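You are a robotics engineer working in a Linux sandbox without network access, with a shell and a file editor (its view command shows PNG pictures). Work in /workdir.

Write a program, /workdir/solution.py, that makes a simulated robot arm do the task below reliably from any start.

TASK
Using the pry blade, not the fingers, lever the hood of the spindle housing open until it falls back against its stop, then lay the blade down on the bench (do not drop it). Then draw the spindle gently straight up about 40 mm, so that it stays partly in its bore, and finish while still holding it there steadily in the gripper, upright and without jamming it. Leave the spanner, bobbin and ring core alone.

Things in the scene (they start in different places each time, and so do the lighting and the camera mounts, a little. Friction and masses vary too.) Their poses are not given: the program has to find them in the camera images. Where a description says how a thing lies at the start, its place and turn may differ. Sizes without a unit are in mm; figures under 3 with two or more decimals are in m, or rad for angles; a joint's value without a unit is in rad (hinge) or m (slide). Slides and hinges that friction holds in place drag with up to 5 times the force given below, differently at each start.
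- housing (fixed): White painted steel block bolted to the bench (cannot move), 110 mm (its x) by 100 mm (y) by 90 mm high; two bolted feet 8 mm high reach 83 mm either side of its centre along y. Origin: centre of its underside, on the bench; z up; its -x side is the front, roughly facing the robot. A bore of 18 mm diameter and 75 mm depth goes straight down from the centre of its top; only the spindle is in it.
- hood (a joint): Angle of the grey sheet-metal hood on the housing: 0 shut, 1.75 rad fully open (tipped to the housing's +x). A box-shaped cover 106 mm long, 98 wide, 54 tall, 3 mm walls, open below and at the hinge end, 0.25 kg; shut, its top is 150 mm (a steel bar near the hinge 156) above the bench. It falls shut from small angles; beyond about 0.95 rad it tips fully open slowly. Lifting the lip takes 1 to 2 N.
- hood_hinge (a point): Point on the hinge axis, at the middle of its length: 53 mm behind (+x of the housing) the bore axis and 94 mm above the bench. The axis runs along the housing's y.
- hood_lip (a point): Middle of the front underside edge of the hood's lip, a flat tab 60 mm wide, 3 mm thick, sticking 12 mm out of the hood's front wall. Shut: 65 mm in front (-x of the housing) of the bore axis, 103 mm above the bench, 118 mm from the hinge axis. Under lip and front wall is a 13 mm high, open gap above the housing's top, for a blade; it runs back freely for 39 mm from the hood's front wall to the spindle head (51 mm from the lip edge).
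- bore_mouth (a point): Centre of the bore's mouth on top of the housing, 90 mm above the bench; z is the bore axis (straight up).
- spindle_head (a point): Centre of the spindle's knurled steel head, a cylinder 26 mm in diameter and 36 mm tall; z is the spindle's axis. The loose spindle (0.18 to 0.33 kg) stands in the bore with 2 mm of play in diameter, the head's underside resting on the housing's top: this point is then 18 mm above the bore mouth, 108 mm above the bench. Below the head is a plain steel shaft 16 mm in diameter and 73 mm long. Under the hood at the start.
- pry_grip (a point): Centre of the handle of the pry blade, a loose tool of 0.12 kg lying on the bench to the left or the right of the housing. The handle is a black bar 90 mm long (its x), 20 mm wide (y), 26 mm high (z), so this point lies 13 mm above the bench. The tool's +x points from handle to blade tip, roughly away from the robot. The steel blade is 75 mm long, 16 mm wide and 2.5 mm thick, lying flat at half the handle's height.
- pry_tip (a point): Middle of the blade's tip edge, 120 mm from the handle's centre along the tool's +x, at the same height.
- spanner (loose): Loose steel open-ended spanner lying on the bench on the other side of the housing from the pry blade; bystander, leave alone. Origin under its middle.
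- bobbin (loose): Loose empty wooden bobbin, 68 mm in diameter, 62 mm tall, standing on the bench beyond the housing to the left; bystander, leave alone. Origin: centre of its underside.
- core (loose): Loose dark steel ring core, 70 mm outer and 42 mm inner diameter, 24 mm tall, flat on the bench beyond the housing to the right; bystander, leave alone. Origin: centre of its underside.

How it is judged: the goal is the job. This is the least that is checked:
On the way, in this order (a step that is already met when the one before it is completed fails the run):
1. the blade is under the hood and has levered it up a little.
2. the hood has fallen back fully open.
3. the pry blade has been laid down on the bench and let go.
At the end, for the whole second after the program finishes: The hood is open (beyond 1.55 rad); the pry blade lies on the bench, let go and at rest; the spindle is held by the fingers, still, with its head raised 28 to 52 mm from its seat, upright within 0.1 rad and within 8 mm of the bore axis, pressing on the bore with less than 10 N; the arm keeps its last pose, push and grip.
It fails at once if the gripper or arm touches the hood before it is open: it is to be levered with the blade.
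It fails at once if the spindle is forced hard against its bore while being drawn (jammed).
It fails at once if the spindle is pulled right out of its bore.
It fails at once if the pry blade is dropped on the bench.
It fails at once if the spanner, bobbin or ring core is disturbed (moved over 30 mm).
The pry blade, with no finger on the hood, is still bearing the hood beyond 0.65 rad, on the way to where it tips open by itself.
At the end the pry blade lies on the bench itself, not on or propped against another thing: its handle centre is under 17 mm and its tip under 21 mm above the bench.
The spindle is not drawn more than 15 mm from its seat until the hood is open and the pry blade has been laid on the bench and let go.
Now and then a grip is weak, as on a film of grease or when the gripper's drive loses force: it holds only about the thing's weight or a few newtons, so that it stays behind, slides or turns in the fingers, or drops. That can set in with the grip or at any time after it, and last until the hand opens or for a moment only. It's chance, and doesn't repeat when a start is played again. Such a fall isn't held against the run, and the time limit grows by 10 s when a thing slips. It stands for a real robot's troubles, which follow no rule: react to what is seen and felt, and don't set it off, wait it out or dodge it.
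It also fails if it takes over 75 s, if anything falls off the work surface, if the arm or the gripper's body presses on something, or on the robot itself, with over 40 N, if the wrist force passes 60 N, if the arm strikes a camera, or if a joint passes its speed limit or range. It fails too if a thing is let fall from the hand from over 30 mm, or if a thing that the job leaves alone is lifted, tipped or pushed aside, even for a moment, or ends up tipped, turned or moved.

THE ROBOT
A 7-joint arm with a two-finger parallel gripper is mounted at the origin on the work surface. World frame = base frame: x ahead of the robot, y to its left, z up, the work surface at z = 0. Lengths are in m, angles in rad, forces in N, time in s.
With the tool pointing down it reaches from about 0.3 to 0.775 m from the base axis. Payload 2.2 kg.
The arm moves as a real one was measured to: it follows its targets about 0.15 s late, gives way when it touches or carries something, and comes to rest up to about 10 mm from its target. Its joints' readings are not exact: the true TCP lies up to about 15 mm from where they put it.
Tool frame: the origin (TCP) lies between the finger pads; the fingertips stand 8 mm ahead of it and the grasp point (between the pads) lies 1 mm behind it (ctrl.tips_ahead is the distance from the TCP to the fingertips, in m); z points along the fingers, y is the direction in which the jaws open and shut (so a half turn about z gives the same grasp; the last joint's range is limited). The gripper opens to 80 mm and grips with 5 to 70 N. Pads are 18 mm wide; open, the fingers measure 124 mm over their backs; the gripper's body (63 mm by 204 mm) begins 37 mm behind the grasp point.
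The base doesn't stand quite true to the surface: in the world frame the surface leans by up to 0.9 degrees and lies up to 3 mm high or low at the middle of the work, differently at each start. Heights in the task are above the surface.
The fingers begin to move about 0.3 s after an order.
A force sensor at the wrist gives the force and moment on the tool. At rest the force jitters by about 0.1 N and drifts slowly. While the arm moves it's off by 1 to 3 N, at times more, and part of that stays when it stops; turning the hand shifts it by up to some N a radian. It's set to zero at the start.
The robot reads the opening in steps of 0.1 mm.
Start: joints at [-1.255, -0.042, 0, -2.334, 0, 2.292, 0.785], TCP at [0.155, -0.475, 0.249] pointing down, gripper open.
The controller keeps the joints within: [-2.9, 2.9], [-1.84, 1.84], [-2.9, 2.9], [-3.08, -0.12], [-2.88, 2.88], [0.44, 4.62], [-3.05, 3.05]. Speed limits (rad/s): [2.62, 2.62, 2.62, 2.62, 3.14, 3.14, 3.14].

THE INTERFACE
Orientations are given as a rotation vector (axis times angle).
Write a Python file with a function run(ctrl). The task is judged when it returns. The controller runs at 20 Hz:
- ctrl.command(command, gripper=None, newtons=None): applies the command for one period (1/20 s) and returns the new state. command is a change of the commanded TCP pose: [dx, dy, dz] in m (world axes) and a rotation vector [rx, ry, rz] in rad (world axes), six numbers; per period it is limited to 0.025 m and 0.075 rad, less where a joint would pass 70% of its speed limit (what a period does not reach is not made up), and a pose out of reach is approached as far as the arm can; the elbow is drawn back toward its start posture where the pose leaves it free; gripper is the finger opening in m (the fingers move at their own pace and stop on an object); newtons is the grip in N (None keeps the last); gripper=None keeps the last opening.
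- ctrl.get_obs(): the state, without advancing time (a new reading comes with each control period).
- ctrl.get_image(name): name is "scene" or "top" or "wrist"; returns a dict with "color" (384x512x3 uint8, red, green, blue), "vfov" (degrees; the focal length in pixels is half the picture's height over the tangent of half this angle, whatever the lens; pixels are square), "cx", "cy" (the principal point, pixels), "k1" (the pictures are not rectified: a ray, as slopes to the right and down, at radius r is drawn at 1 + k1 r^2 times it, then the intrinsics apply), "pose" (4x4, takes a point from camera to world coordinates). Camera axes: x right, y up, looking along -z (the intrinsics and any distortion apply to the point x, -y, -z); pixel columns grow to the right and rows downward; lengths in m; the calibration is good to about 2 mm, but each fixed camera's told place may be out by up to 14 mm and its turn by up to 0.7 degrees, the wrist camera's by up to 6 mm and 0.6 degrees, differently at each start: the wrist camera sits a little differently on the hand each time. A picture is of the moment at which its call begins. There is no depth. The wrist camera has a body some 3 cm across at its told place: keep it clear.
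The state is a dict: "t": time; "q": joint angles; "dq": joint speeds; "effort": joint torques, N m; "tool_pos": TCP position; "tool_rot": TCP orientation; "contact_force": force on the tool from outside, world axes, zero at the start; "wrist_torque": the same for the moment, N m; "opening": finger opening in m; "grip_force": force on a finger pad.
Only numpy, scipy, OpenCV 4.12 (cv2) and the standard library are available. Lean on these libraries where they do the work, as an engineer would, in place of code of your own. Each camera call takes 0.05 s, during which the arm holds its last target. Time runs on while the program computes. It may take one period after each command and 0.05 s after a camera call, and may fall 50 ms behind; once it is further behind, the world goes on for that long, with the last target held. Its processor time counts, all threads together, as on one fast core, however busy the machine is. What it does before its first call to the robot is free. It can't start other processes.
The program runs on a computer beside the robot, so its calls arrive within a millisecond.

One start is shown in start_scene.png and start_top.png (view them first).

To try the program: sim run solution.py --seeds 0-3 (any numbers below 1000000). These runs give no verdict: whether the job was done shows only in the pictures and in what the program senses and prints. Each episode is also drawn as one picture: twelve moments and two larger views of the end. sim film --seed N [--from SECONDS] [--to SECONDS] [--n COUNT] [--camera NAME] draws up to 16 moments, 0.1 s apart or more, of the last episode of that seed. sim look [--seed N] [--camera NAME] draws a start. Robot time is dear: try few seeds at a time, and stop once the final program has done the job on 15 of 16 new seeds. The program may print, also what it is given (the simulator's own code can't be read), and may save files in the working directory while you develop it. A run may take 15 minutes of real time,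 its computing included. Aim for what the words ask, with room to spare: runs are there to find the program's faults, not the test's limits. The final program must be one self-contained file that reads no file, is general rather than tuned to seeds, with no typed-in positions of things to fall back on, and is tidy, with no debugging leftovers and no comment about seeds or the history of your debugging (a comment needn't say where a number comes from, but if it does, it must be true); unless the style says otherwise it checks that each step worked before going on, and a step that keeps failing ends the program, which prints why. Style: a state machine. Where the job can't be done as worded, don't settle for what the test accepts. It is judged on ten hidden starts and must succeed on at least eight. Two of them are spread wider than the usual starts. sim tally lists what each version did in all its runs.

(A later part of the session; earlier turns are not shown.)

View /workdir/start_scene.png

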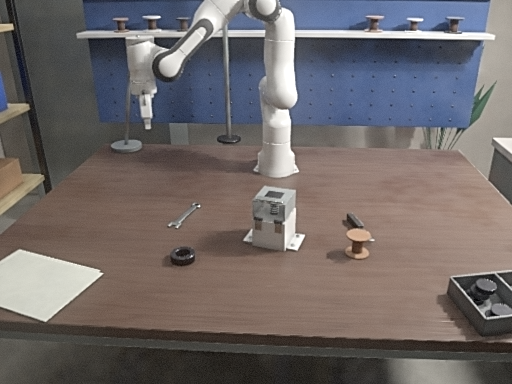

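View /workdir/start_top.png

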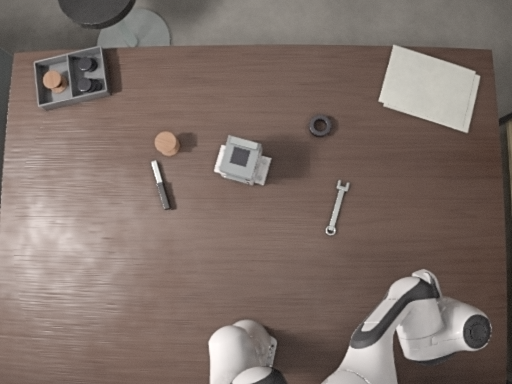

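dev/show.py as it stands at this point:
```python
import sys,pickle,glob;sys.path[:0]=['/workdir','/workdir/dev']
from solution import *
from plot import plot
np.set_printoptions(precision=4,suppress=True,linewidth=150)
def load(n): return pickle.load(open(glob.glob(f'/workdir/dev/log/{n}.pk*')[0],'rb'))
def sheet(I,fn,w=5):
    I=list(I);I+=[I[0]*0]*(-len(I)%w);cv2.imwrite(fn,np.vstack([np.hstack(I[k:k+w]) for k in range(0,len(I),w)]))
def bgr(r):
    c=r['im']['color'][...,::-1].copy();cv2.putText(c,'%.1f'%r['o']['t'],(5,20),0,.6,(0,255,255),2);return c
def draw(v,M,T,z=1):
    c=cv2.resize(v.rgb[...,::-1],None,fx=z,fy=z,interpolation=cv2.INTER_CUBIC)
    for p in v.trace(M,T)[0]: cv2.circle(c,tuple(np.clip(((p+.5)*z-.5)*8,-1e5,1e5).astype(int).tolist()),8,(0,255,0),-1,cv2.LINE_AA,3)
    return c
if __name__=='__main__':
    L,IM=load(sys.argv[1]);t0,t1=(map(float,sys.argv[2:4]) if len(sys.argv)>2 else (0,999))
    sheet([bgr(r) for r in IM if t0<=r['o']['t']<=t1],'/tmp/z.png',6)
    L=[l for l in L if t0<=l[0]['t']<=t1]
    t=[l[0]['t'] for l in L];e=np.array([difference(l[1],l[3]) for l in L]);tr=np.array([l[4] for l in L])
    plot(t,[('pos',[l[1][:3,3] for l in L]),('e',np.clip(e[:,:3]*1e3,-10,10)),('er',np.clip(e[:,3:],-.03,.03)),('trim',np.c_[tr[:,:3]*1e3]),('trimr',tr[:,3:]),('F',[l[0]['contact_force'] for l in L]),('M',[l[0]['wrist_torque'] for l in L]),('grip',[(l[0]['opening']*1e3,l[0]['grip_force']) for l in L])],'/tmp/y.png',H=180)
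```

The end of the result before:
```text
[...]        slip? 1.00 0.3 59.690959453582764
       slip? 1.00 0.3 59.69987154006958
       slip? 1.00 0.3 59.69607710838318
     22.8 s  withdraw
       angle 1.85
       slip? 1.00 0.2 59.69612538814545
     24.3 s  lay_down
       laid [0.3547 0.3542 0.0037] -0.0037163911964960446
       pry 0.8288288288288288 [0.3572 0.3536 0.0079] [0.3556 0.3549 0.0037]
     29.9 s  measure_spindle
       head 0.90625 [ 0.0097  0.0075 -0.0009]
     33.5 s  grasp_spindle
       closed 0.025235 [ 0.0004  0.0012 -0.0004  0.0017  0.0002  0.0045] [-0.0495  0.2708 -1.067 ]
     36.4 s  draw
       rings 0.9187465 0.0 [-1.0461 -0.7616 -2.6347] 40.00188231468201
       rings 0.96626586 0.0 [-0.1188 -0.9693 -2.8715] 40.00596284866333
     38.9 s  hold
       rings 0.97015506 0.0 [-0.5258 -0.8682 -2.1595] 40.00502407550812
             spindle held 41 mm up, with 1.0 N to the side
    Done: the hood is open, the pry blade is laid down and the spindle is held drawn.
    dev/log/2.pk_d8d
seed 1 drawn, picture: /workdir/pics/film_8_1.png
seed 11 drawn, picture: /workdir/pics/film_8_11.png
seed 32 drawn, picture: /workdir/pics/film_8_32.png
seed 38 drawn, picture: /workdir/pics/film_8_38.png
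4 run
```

```bash
cd /workdir; python3 dev/show.py 4 0 38; cp /tmp/z.png /tmp/z4.png; python3 dev/show.py 3 0 50
```

View /tmp/z4.png

View /tmp/y.png

View /workdir/pics/film_8_32.png

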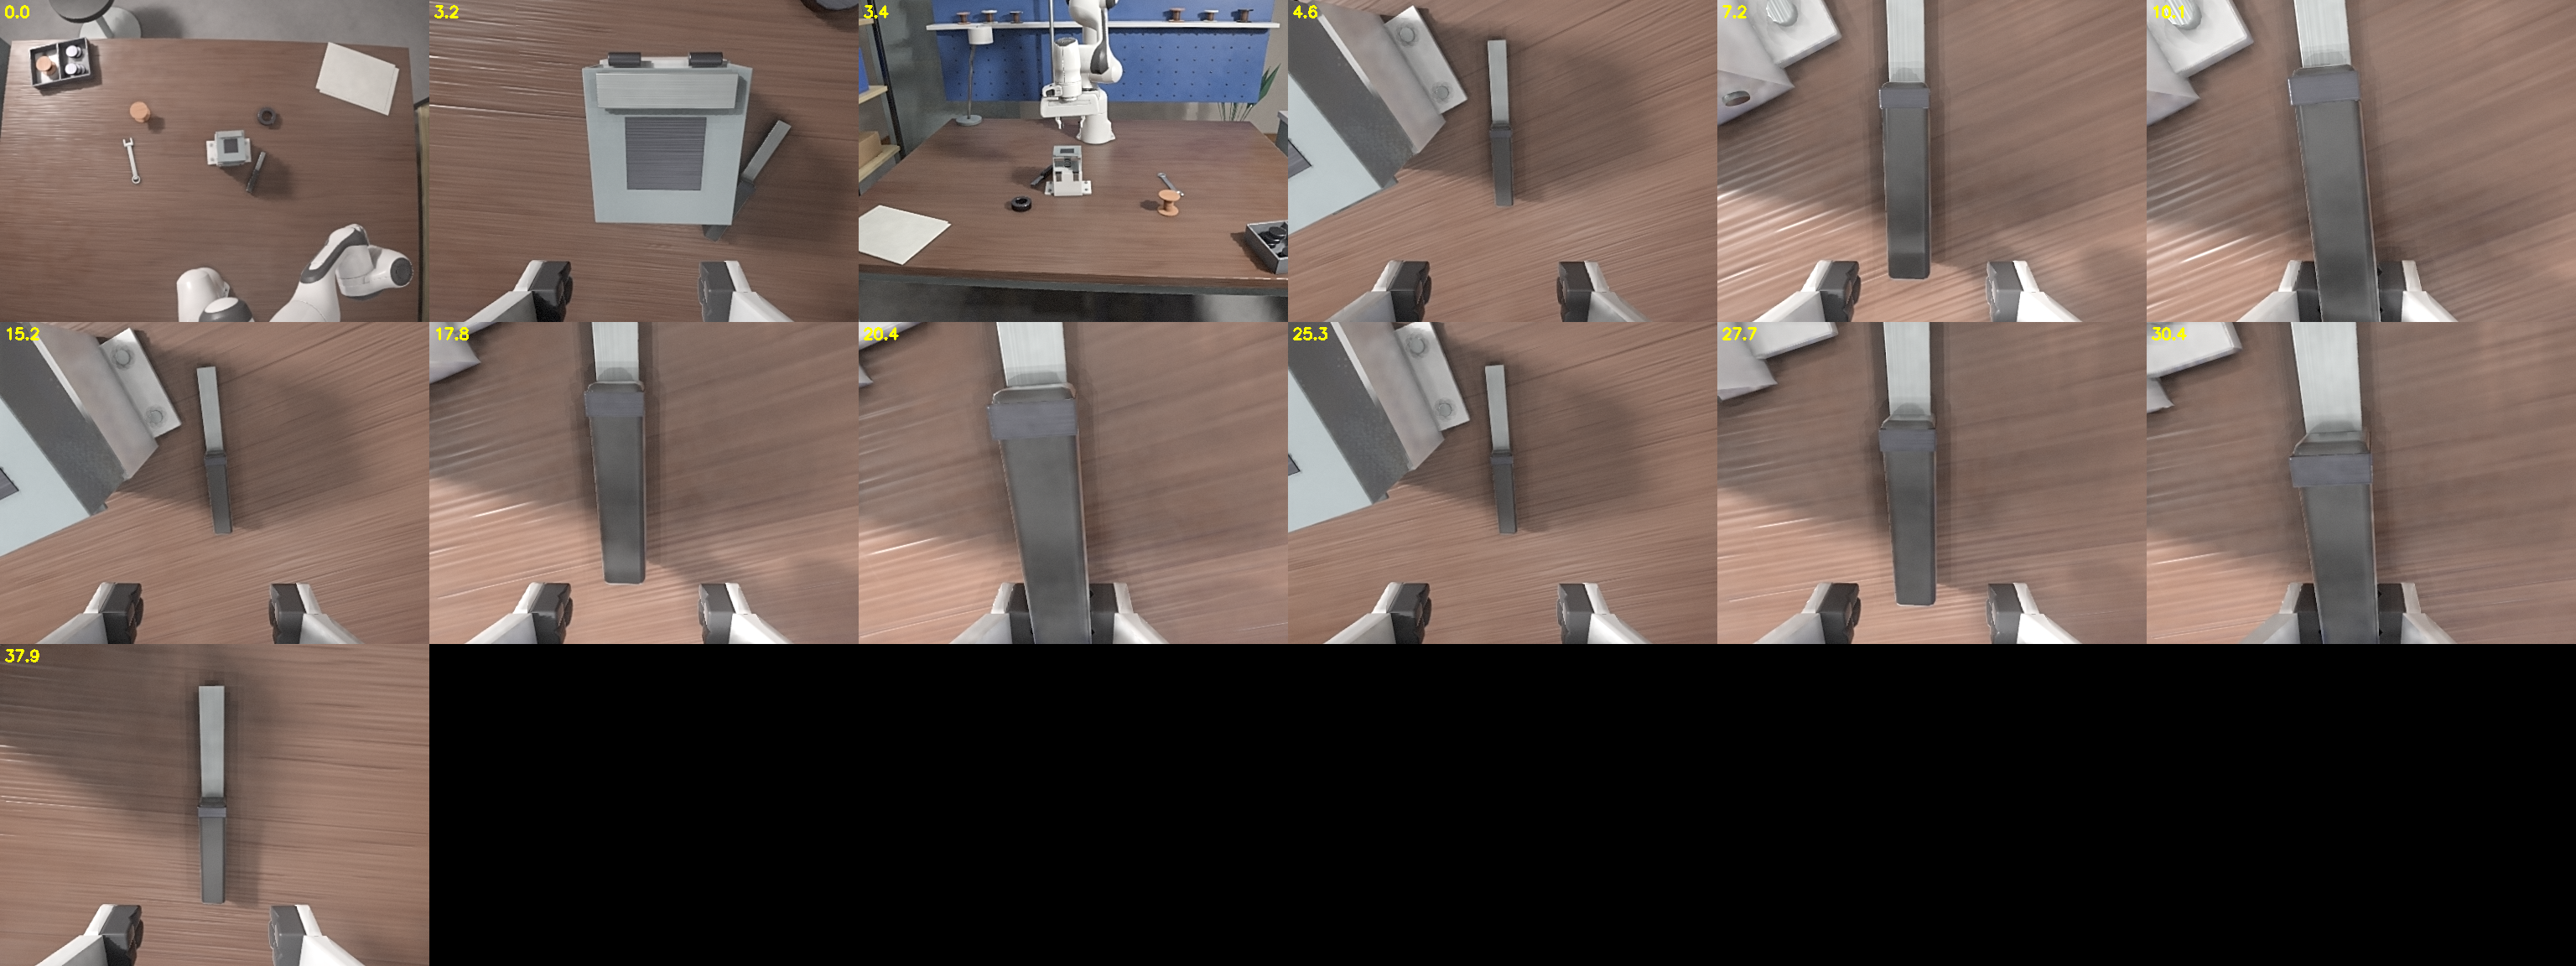

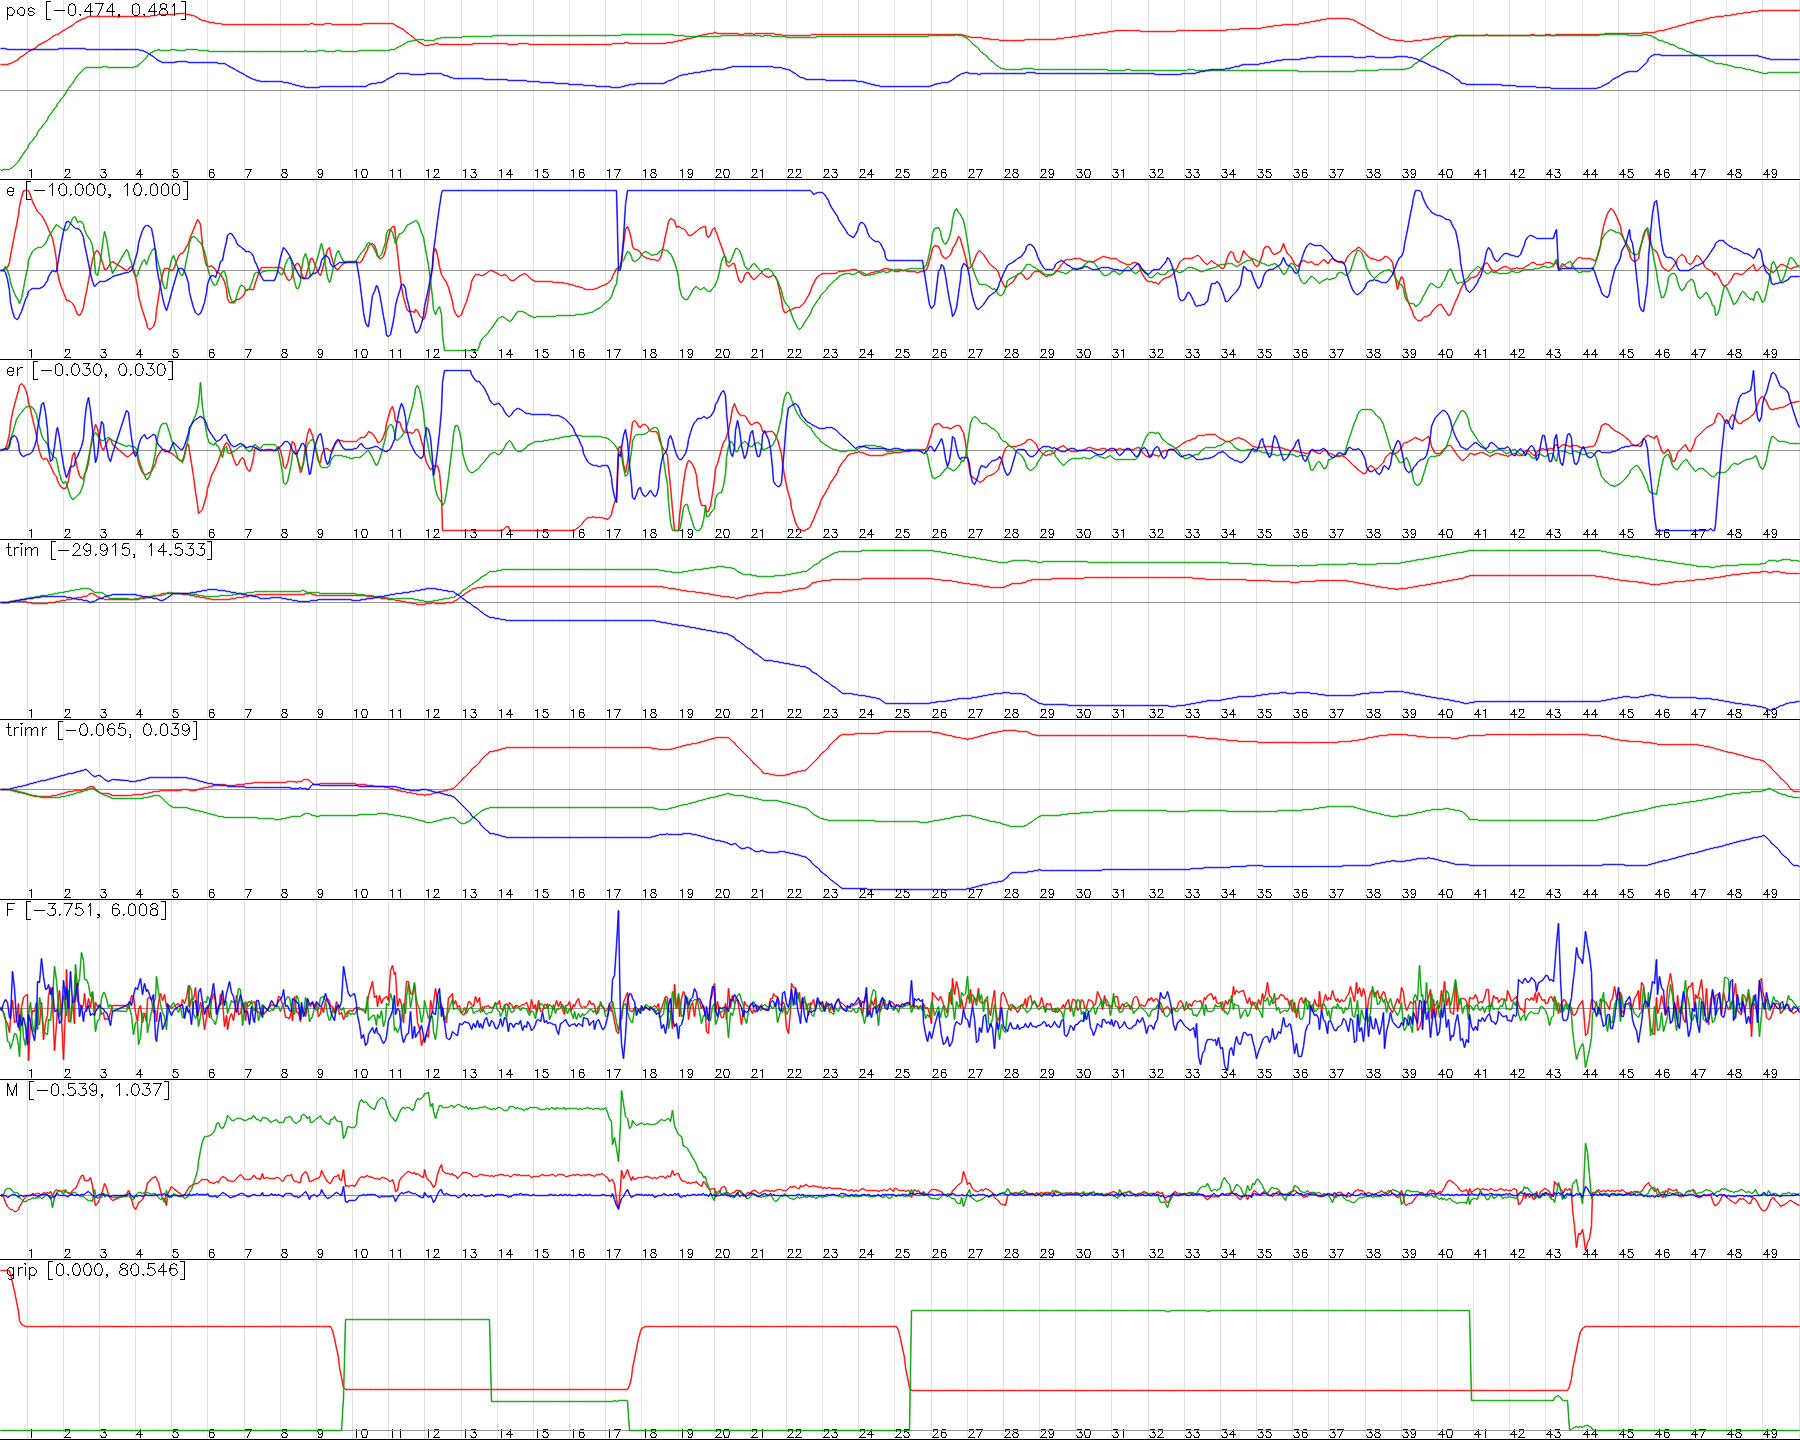

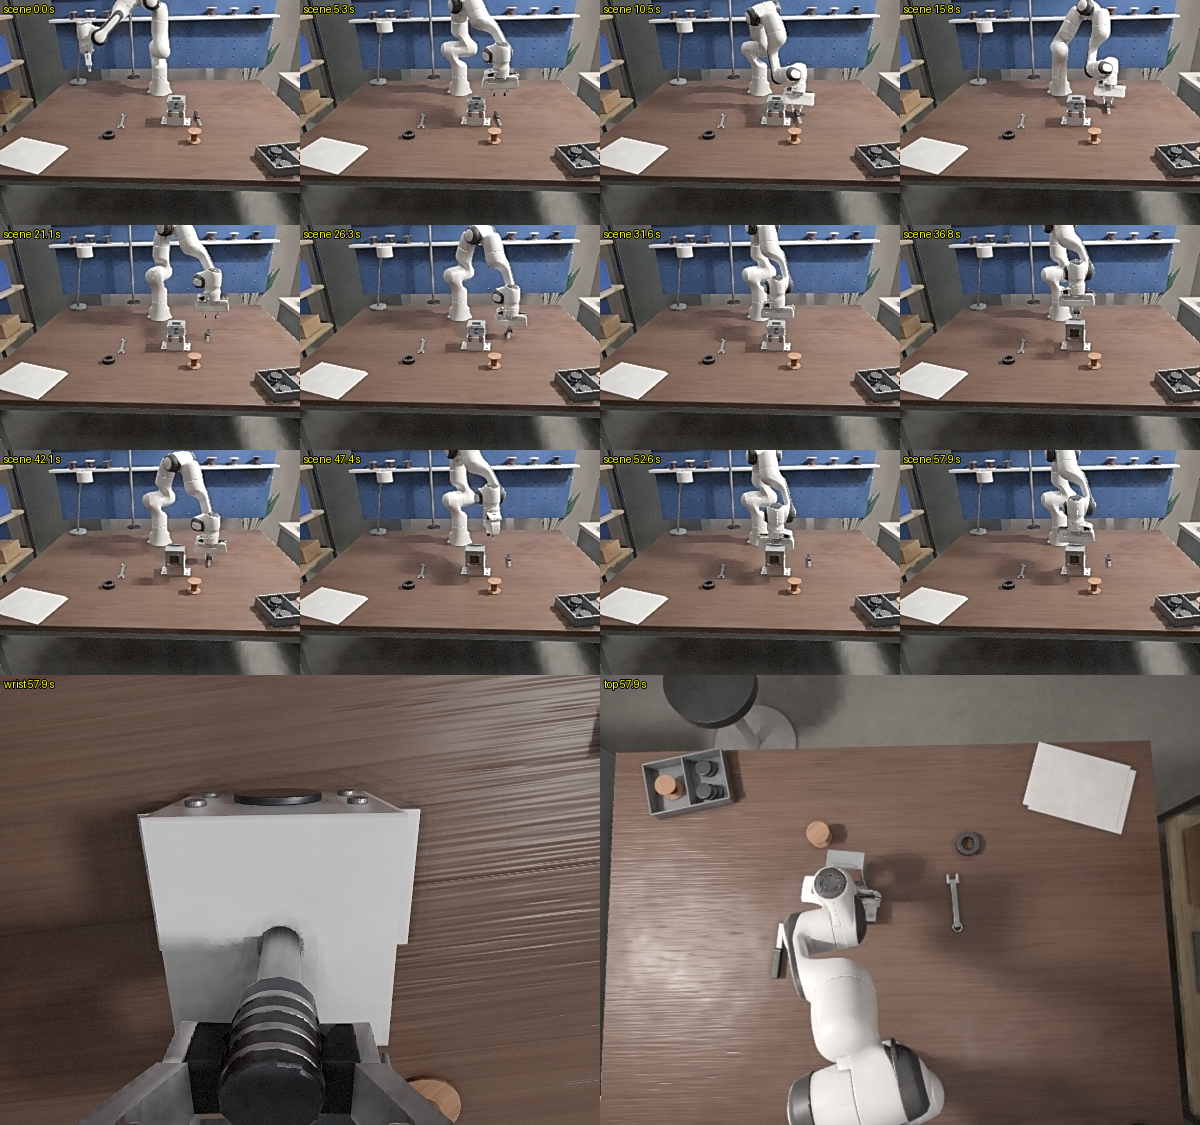

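```bash
cd /workdir; sim film --seed 32 --from 40.5 --to 44.5 --n 12 --camera wrist; python3 - <<'E'
import sys;sys.path.insert(0,'/workdir/dev')
from show import *
L,IM=load(3)
for l in L:
    o=l[0]
    if 11.6<o['t']<13: print('%.2f'%o['t'],o['q'].round(2),o['dq'].round(2),l[1][:3,3],np.linalg.svd(Arm(type('c',(),{'get_obs':lambda s:o})()).jacobian)[1][-1].round(3))
for n in (1,2,3,4):
  L,IM=load(n);print(n)
  g=[i for i,l in enumerate(L) if 10<l[0]['grip_force']<20];i1=g[-1]
  for l in L[i1-60:i1+14:3]:print('%.2f'%l[0]['t'],'%.1f %.1f'%(l[1][2,3]*1e3,l[2][2,3]*1e3),l[0]['contact_force'].round(1),l[0]['wrist_torque'].round(2),'%.1f %.1f'%(l[0]['grip_force'],l[0]['opening']*1e3))
E
```

```text
picture: /workdir/pics/part_0_32.png
11.65 [ 0.17  0.18  0.57 -2.6  -1.47  2.67  2.83] [ 0.4  -0.14  0.   -0.23  0.22 -0.05  0.26] [0.3221 0.2979 0.0973] 0.117
11.70 [ 0.19  0.17  0.57 -2.61 -1.46  2.67  2.84] [ 0.39 -0.18  0.   -0.27  0.21  0.    0.27] [0.3128 0.2999 0.0963] 0.115
11.75 [ 0.21  0.16  0.57 -2.62 -1.45  2.67  2.86] [ 0.38 -0.22 -0.   -0.29  0.21 -0.    0.26] [0.3034 0.3013 0.0956] 0.113
11.80 [ 0.23  0.15  0.57 -2.64 -1.44  2.67  2.87] [ 0.36 -0.24  0.   -0.28  0.2  -0.02  0.23] [0.2946 0.302  0.0953] 0.111
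11.85 [ 0.25  0.14  0.57 -2.65 -1.43  2.66  2.88] [ 0.35 -0.25  0.   -0.26  0.19 -0.07  0.2 ] [0.2869 0.3023 0.0955] 0.109
11.90 [ 0.26  0.13  0.57 -2.66 -1.42  2.66  2.89] [ 0.33 -0.24 -0.01 -0.22  0.16 -0.08  0.16] [0.2804 0.3022 0.0961] 0.108
11.95 [ 0.28  0.12  0.57 -2.67 -1.42  2.66  2.9 ] [ 0.3  -0.22 -0.07 -0.19  0.08 -0.02  0.1 ] [0.2754 0.3022 0.0969] 0.107
12.00 [ 0.29  0.11  0.57 -2.68 -1.41  2.66  2.9 ] [ 0.26 -0.2  -0.13 -0.15  0.    0.    0.  ] [0.2718 0.3018 0.098 ] 0.107
12.05 [ 0.3   0.1   0.56 -2.69 -1.41  2.66  2.9 ] [ 0.22 -0.16 -0.19 -0.11  0.    0.   -0.  ] [0.2703 0.3007 0.0991] 0.106
12.10 [ 0.31  0.09  0.55 -2.69 -1.41  2.66  2.9 ] [ 0.18 -0.1  -0.23 -0.02 -0.   -0.    0.  ] [0.2708 0.2995 0.1002] 0.106
12.15 [ 0.32  0.09  0.53 -2.69 -1.41  2.66  2.9 ] [ 0.15 -0.02 -0.24  0.04  0.08  0.    0.12] [0.2729 0.2987 0.1012] 0.107
12.20 [ 0.33  0.09  0.52 -2.69 -1.41  2.66  2.91] [ 0.16  0.01 -0.22  0.09  0.13  0.    0.24] [0.2752 0.2987 0.102 ] 0.108
12.25 [ 0.34  0.09  0.51 -2.68 -1.4   2.66  2.92] [ 0.21  0.05 -0.18  0.14  0.08  0.    0.33] [0.2774 0.3003 0.1031] 0.109
12.30 [ 0.35  0.09  0.5  -2.67 -1.4   2.66  2.94] [ 0.28  0.12 -0.17  0.18  0.    0.    0.41] [0.2784 0.304  0.1038] 0.11
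12.35 [ 0.37  0.1   0.49 -2.66 -1.4   2.66  2.96] [ 0.46  0.2  -0.31  0.2  -0.    0.    0.42] [0.278  0.3088 0.1035] 0.111
12.40 [ 0.4   0.11  0.47 -2.65 -1.4   2.66  2.98] [ 0.87  0.24 -0.73  0.21  0.   -0.    0.37] [0.2772 0.3135 0.102 ] 0.114
12.45 [ 0.45  0.12  0.42 -2.64 -1.4   2.66  3.  ] [ 1.23  0.25 -1.15  0.19  0.    0.    0.28] [0.2769 0.3167 0.0993] 0.117
12.50 [ 0.52  0.14  0.36 -2.63 -1.4   2.66  3.01] [ 1.48  0.24 -1.44  0.16 -0.    0.06  0.22] [0.2772 0.3182 0.0958] 0.12
12.55 [ 0.6   0.15  0.28 -2.63 -1.4   2.66  3.02] [ 1.63  0.23 -1.64  0.12  0.04  0.18  0.15] [0.2773 0.3187 0.0918] 0.123
12.60 [ 0.68  0.16  0.19 -2.62 -1.4   2.68  3.03] [ 1.72  0.21 -1.74  0.08  0.09  0.27  0.09] [0.2772 0.3187 0.0876] 0.124
12.65 [ 0.77  0.17  0.11 -2.62 -1.39  2.69  3.03] [ 1.76  0.2  -1.79  0.05  0.13  0.33  0.04] [0.2767 0.3183 0.0837] 0.124
12.70 [ 0.86  0.18  0.02 -2.62 -1.38  2.71  3.03] [ 1.79  0.18 -1.81  0.02  0.16  0.37  0.02] [0.2759 0.3178 0.08  ] 0.123
12.75 [ 0.95  0.19 -0.08 -2.62 -1.37  2.73  3.03] [ 1.81  0.18 -1.82  0.01  0.18  0.4   0.  ] [0.2749 0.3173 0.0769] 0.122
12.80 [ 1.04  0.2  -0.17 -2.62 -1.37  2.75  3.03] [ 1.82  0.19 -1.82 -0.    0.2   0.42 -0.  ] [0.2741 0.317  0.0744] 0.12
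12.85 [ 1.13  0.21 -0.26 -2.62 -1.36  2.77  3.03] [ 1.76  0.2  -1.74  0.    0.2   0.39 -0.  ] [0.2735 0.3168 0.0723] 0.118
12.90 [ 1.21  0.22 -0.34 -2.62 -1.35  2.79  3.03] [ 1.52  0.19 -1.47  0.01  0.18  0.3   0.01] [0.2731 0.3169 0.0708] 0.116
12.95 [ 1.28  0.23 -0.4  -2.61 -1.34  2.8   3.03] [ 1.24  0.16 -1.17  0.03  0.16  0.22  0.02] [0.2731 0.3176 0.0701] 0.115
1
21.93 150.9 120.8 [ 1.   1.3 -1.6] [0.01 0.03 0.01] 59.6 19.7
22.08 122.1 93.5 [ 0.7  0.9 -1.5] [ 0.02  0.06 -0.  ] 59.6 19.7
22.23 96.1 66.8 [ 1.4  0.9 -1. ] [-0.   -0.    0.01] 59.6 19.7
22.38 71.4 47.2 [-0.4  0.4 -1.3] [-0.01  0.06  0.01] 59.6 19.7
22.53 50.2 37.4 [ 0.   0.8 -1.5] [0.03 0.04 0.03] 59.6 19.7
22.68 37.5 36.4 [ 0.6  0.2 -1.2] [0.02 0.03 0.01] 59.6 19.7
22.83 34.9 36.4 [ 0.5  0.9 -0.5] [ 0.   -0.02  0.01] 14.9 20.0
22.98 35.0 35.2 [ 0.3  0.9 -0.9] [0.02 0.04 0.02] 14.9 20.0
23.13 35.1 31.5 [-0.   1.  -1.4] [0.04 0.03 0.01] 14.9 20.0
23.28 34.0 30.3 [-0.1  1.3 -0.5] [0.03 0.03 0.01] 14.9 20.0
23.43 31.3 29.8 [-0.1  1.1 -1.2] [0.01 0.07 0.01] 14.9 20.0
23.58 30.4 27.7 [ 0.   0.9 -0.9] [0.   0.02 0.01] 14.9 20.0
23.73 29.2 25.5 [ 0.   0.8 -1.2] [0.03 0.02 0.  ] 14.9 20.0
23.88 26.9 23.2 [ 0.2  1.2 -1.1] [0.02 0.05 0.01] 14.9 20.0
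24.03 24.5 21.0 [ 0.6  1.  -1. ] [0.01 0.05 0.01] 14.9 20.0
24.18 22.2 18.7 [ 0.   0.9 -0.5] [0.03 0.03 0.03] 14.9 20.0
24.33 19.9 16.5 [ 0.2  0.2 -1.1] [0.01 0.05 0.02] 14.9 20.0
24.48 18.1 14.2 [0.4 0.4 1.9] [-0.17  0.25  0.04] 15.0 19.9
24.63 17.7 12.0 [-0.8  1.3  3.8] [ 0.02  0.43 -0.02] 15.0 19.9
24.78 17.7 17.7 [-0.9  1.5  4. ] [ 0.04  0.48 -0.02] 15.0 19.9
24.93 17.7 17.7 [-1.   1.4  4.2] [ 0.02  0.49 -0.01] 15.0 19.9
25.08 17.8 17.7 [0.5 1.1 0.3] [0.03 0.05 0.02] 0.0 30.8
25.23 17.8 17.7 [0.2 1.  0. ] [0.02 0.05 0.01] 0.0 45.5
25.38 17.7 17.7 [0.3 1.  0.2] [0.02 0.04 0.02] 0.0 51.7
25.53 17.8 17.7 [0.4 0.9 0. ] [0.02 0.06 0.02] 0.0 52.0
2
25.38 134.2 113.3 [-1.  -0.5 -1.8] [ 0.02 -0.03  0.01] 59.7 19.7
25.52 120.1 99.7 [-1.3 -0.9  0.5] [ 0.05 -0.04 -0.  ] 59.7 19.7
25.68 106.5 85.5 [-0.8  1.6 -1.9] [ 0.07 -0.01  0.01] 59.7 19.7
25.82 92.0 67.3 [-0.3  1.3 -0.2] [ 0.09 -0.08  0.01] 59.7 19.7
25.98 72.5 45.4 [-1.   0.2 -0.2] [ 0.11 -0.09 -0.01] 59.7 19.7
26.12 48.1 29.2 [ 0.7  0.8 -1.8] [ 0.1  -0.07  0.  ] 59.7 19.7
26.27 27.8 22.7 [-0.2 -1.4 -2.4] [ 0.05 -0.08  0.  ] 59.7 19.7
26.43 20.1 22.7 [-0.2 -0.3 -1.8] [ 0.04 -0.05  0.  ] 59.7 19.7
26.57 21.1 22.7 [ 0.   0.2 -1.1] [ 0.06 -0.06  0.01] 15.0 19.9
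26.73 22.0 20.4 [ 0.1  0.2 -1. ] [ 0.06 -0.06 -0.  ] 15.0 19.9
26.88 21.8 17.1 [ 0.3  0.4 -0.4] [ 0.06 -0.04 -0.  ] 15.0 19.9
27.02 19.7 16.7 [ 0.5  0.4 -0.7] [ 0.06 -0.03  0.  ] 15.0 19.9
27.18 17.7 15.6 [ 0.3  0.  -0.9] [ 0.06 -0.01  0.  ] 15.0 19.9
27.32 17.3 13.3 [ 0.1 -0.2 -0.5] [ 0.04 -0.03 -0.  ] 15.0 19.9
27.48 15.6 11.1 [-0.1 -0.1 -0.6] [ 0.03 -0.04 -0.  ] 15.0 19.9
27.62 14.1 8.8 [ 0.1 -1.2  1.8] [-0.05  0.05  0.  ] 15.0 19.9
27.77 13.1 6.6 [-0.4 -0.2  2.3] [0.01 0.03 0.01] 15.0 19.9
27.93 10.9 4.3 [ 0.2 -0.6  2. ] [-0.03 -0.01 -0.01] 15.0 19.9
28.07 8.4 2.1 [-1.8 -1.4  8.7] [-0.07  0.25  0.03] 19.2 19.9
28.23 8.6 8.4 [ 0.2 -0.2 -0.3] [ 0.03 -0.06 -0.02] 15.1 19.9
28.38 8.6 8.4 [-0.5  0.3 -0.2] [0.05 0.   0.02] 15.3 19.9
28.52 8.5 8.4 [-0.4 -0.2  1.7] [-0.07  0.02  0.02] 0.6 30.7
28.68 8.5 8.4 [-0.5 -1.6  2.5] [-0.3   0.04  0.02] 1.2 45.5
28.82 8.6 8.4 [-2.1 -0.8  2.6] [-0.06  0.36  0.05] 1.2 51.7
28.98 8.6 9.2 [ 0.3 -1.1  1.8] [-0.17 -0.07 -0.03] 0.8 52.0
3
40.60 57.6 42.1 [ 0.5  0.2 -1.2] [ 0.05 -0.07 -0.  ] 59.9 19.7
40.75 40.5 38.9 [ 0.6  0.1 -2.4] [ 0.04 -0.07  0.01] 59.9 19.7
40.90 36.1 38.9 [ 0.7  0.2 -0.4] [ 0.07 -0.09 -0.01] 59.9 19.7
41.05 36.9 38.5 [ 0.8  0.2 -1.1] [ 0.06 -0.03  0.01] 15.0 19.9
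41.20 37.7 35.1 [ 0.4 -0.1 -0.8] [0.05 0.05 0.01] 15.0 19.9
41.35 37.4 32.9 [ 1.2  0.1 -0.5] [ 0.06 -0.05  0.  ] 15.0 19.9
41.50 35.1 32.7 [ 0.1  0.4 -0.8] [0.07 0.   0.01] 15.0 19.9
41.65 33.7 31.0 [ 0.7 -0.  -0.7] [ 0.04 -0.    0.  ] 15.0 19.9
41.80 32.9 28.7 [ 0.6  0.1 -0.5] [ 0.06 -0.03  0.01] 15.0 19.9
41.95 30.8 26.5 [ 1.1  0.  -0.7] [ 0.05 -0.02  0.01] 15.0 19.9
42.10 28.3 24.2 [ 0.5  0.4 -0.4] [ 0.06 -0.02  0.  ] 15.0 19.9
42.25 25.9 22.0 [ 0.3 -0.3  1.8] [-0.09  0.01  0.01] 15.0 19.9
42.40 25.2 19.7 [-0.3 -0.4  1.8] [0.02 0.09 0.01] 15.0 19.9
42.55 24.0 17.5 [ 0.5 -0.2  1.6] [-0.02  0.05  0.01] 15.0 19.9
42.70 21.6 15.2 [ 1.  -0.3  1.6] [-0.03 -0.03  0.02] 15.0 19.9
42.85 19.1 13.0 [0.7 0.2 1.6] [ 0.03  0.   -0.02] 15.0 19.9
43.00 16.9 10.7 [ 0.3 -0.1  2. ] [0.07 0.02 0.03] 15.0 19.9
43.15 14.6 8.5 [ 0.8 -0.6  1.7] [-0.02 -0.04  0.01] 15.0 19.9
43.30 13.6 6.2 [ 0.4 -0.1  4. ] [0.1  0.02 0.01] 17.1 19.9
43.45 13.8 13.6 [ 0.4  0.3 -0.5] [ 0.04 -0.04  0.03] 15.0 19.9
43.60 13.8 13.6 [ 0.2 -0.1 -0.7] [0.05 0.   0.02] 15.0 19.9
43.75 13.7 13.6 [-0.3 -1.3  1.3] [-0.14  0.1  -0.01] 0.6 30.7
43.90 13.7 13.6 [ 0.1 -2.7  3.1] [-0.38  0.04  0.  ] 1.5 45.5
44.05 13.8 13.6 [-0.  -2.3  3.3] [-0.39  0.05  0.02] 1.6 51.7
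44.20 13.8 14.4 [-0.7 -2.5  3.2] [-0.43  0.19  0.03] 1.6 51.9
4
55.37 145.7 124.8 [ 0.8 -0.6 -1.9] [ 0.03 -0.    0.  ] 59.4 19.7
55.52 131.0 110.2 [ 0.4  0.3 -1.5] [0.01 0.   0.01] 59.4 19.7
55.67 116.3 92.8 [-0.4 -0.6 -0.6] [-0.   -0.02 -0.  ] 59.4 19.7
55.82 98.6 71.1 [ 0.5 -0.4  0.1] [-0.09 -0.   -0.  ] 59.4 19.7
55.97 75.9 52.0 [-0.3 -0.1 -0.4] [-0.08 -0.03  0.01] 59.4 19.7
56.12 53.2 42.3 [ 0.1 -0.5 -2.3] [-0.   -0.05  0.01] 59.4 19.7
56.27 40.0 41.2 [ 0.2  0.  -1.6] [ 0.01 -0.05  0.01] 59.4 19.7
56.42 38.7 41.2 [ 0.1 -0.5 -0.6] [-0.01 -0.03  0.02] 14.9 20.0
56.57 39.8 40.1 [ 0.3 -0.7 -0.9] [-0.   -0.01  0.01] 14.9 20.0
56.72 40.1 36.3 [-0.1 -0.3 -1. ] [ 0.01 -0.01  0.01] 14.9 20.0
56.87 38.9 35.2 [-0.1 -0.1 -0.9] [ 0.02 -0.02  0.02] 14.9 20.0
57.02 36.2 34.6 [ 0.3 -0.3 -1. ] [ 0.01 -0.    0.01] 14.9 20.0
57.17 35.6 32.6 [ 0.3  0.1 -0.9] [ 0.   -0.01  0.01] 14.9 20.0
57.32 34.6 30.3 [ 0.6  0.  -1.2] [ 0.01 -0.01 -0.  ] 14.9 20.0
57.47 32.0 28.1 [-0.1  0.  -0.9] [ 0.01 -0.    0.01] 14.9 20.0
57.62 29.3 25.8 [ 0.4 -0.3 -0.9] [-0.01 -0.01  0.02] 14.9 20.0
57.77 26.9 23.6 [-0.4 -0.1 -0.6] [ 0.02  0.02 -0.  ] 14.9 20.0
57.92 25.0 21.3 [-0.3  0.2 -1.3] [ 0.   -0.    0.03] 14.9 20.0
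58.07 22.7 19.1 [-2.3  1.4  6.7] [ 0.26  0.47 -0.  ] 14.9 20.0
58.22 22.9 22.7 [-0.2  0.2  0.1] [ 0.05 -0.    0.01] 14.9 20.0
58.37 22.8 22.7 [ 0.   0.  -0.2] [ 0.06 -0.05  0.01] 14.9 20.0
58.52 22.8 22.7 [ 0.1 -0.2  0.1] [ 0.02  0.   -0.  ] 0.0 30.8
58.67 22.8 22.7 [ 0.1 -0.2  0.3] [0.04 0.   0.03] 0.0 45.6
58.82 22.8 22.7 [ 0.2 -0.5  0.4] [-0.01  0.04  0.02] 0.0 51.7
58.97 22.8 22.7 [0.  0.1 0.2] [0.02 0.   0.  ] 0.0 52.0
```

View /workdir/pics/part_0_32.png

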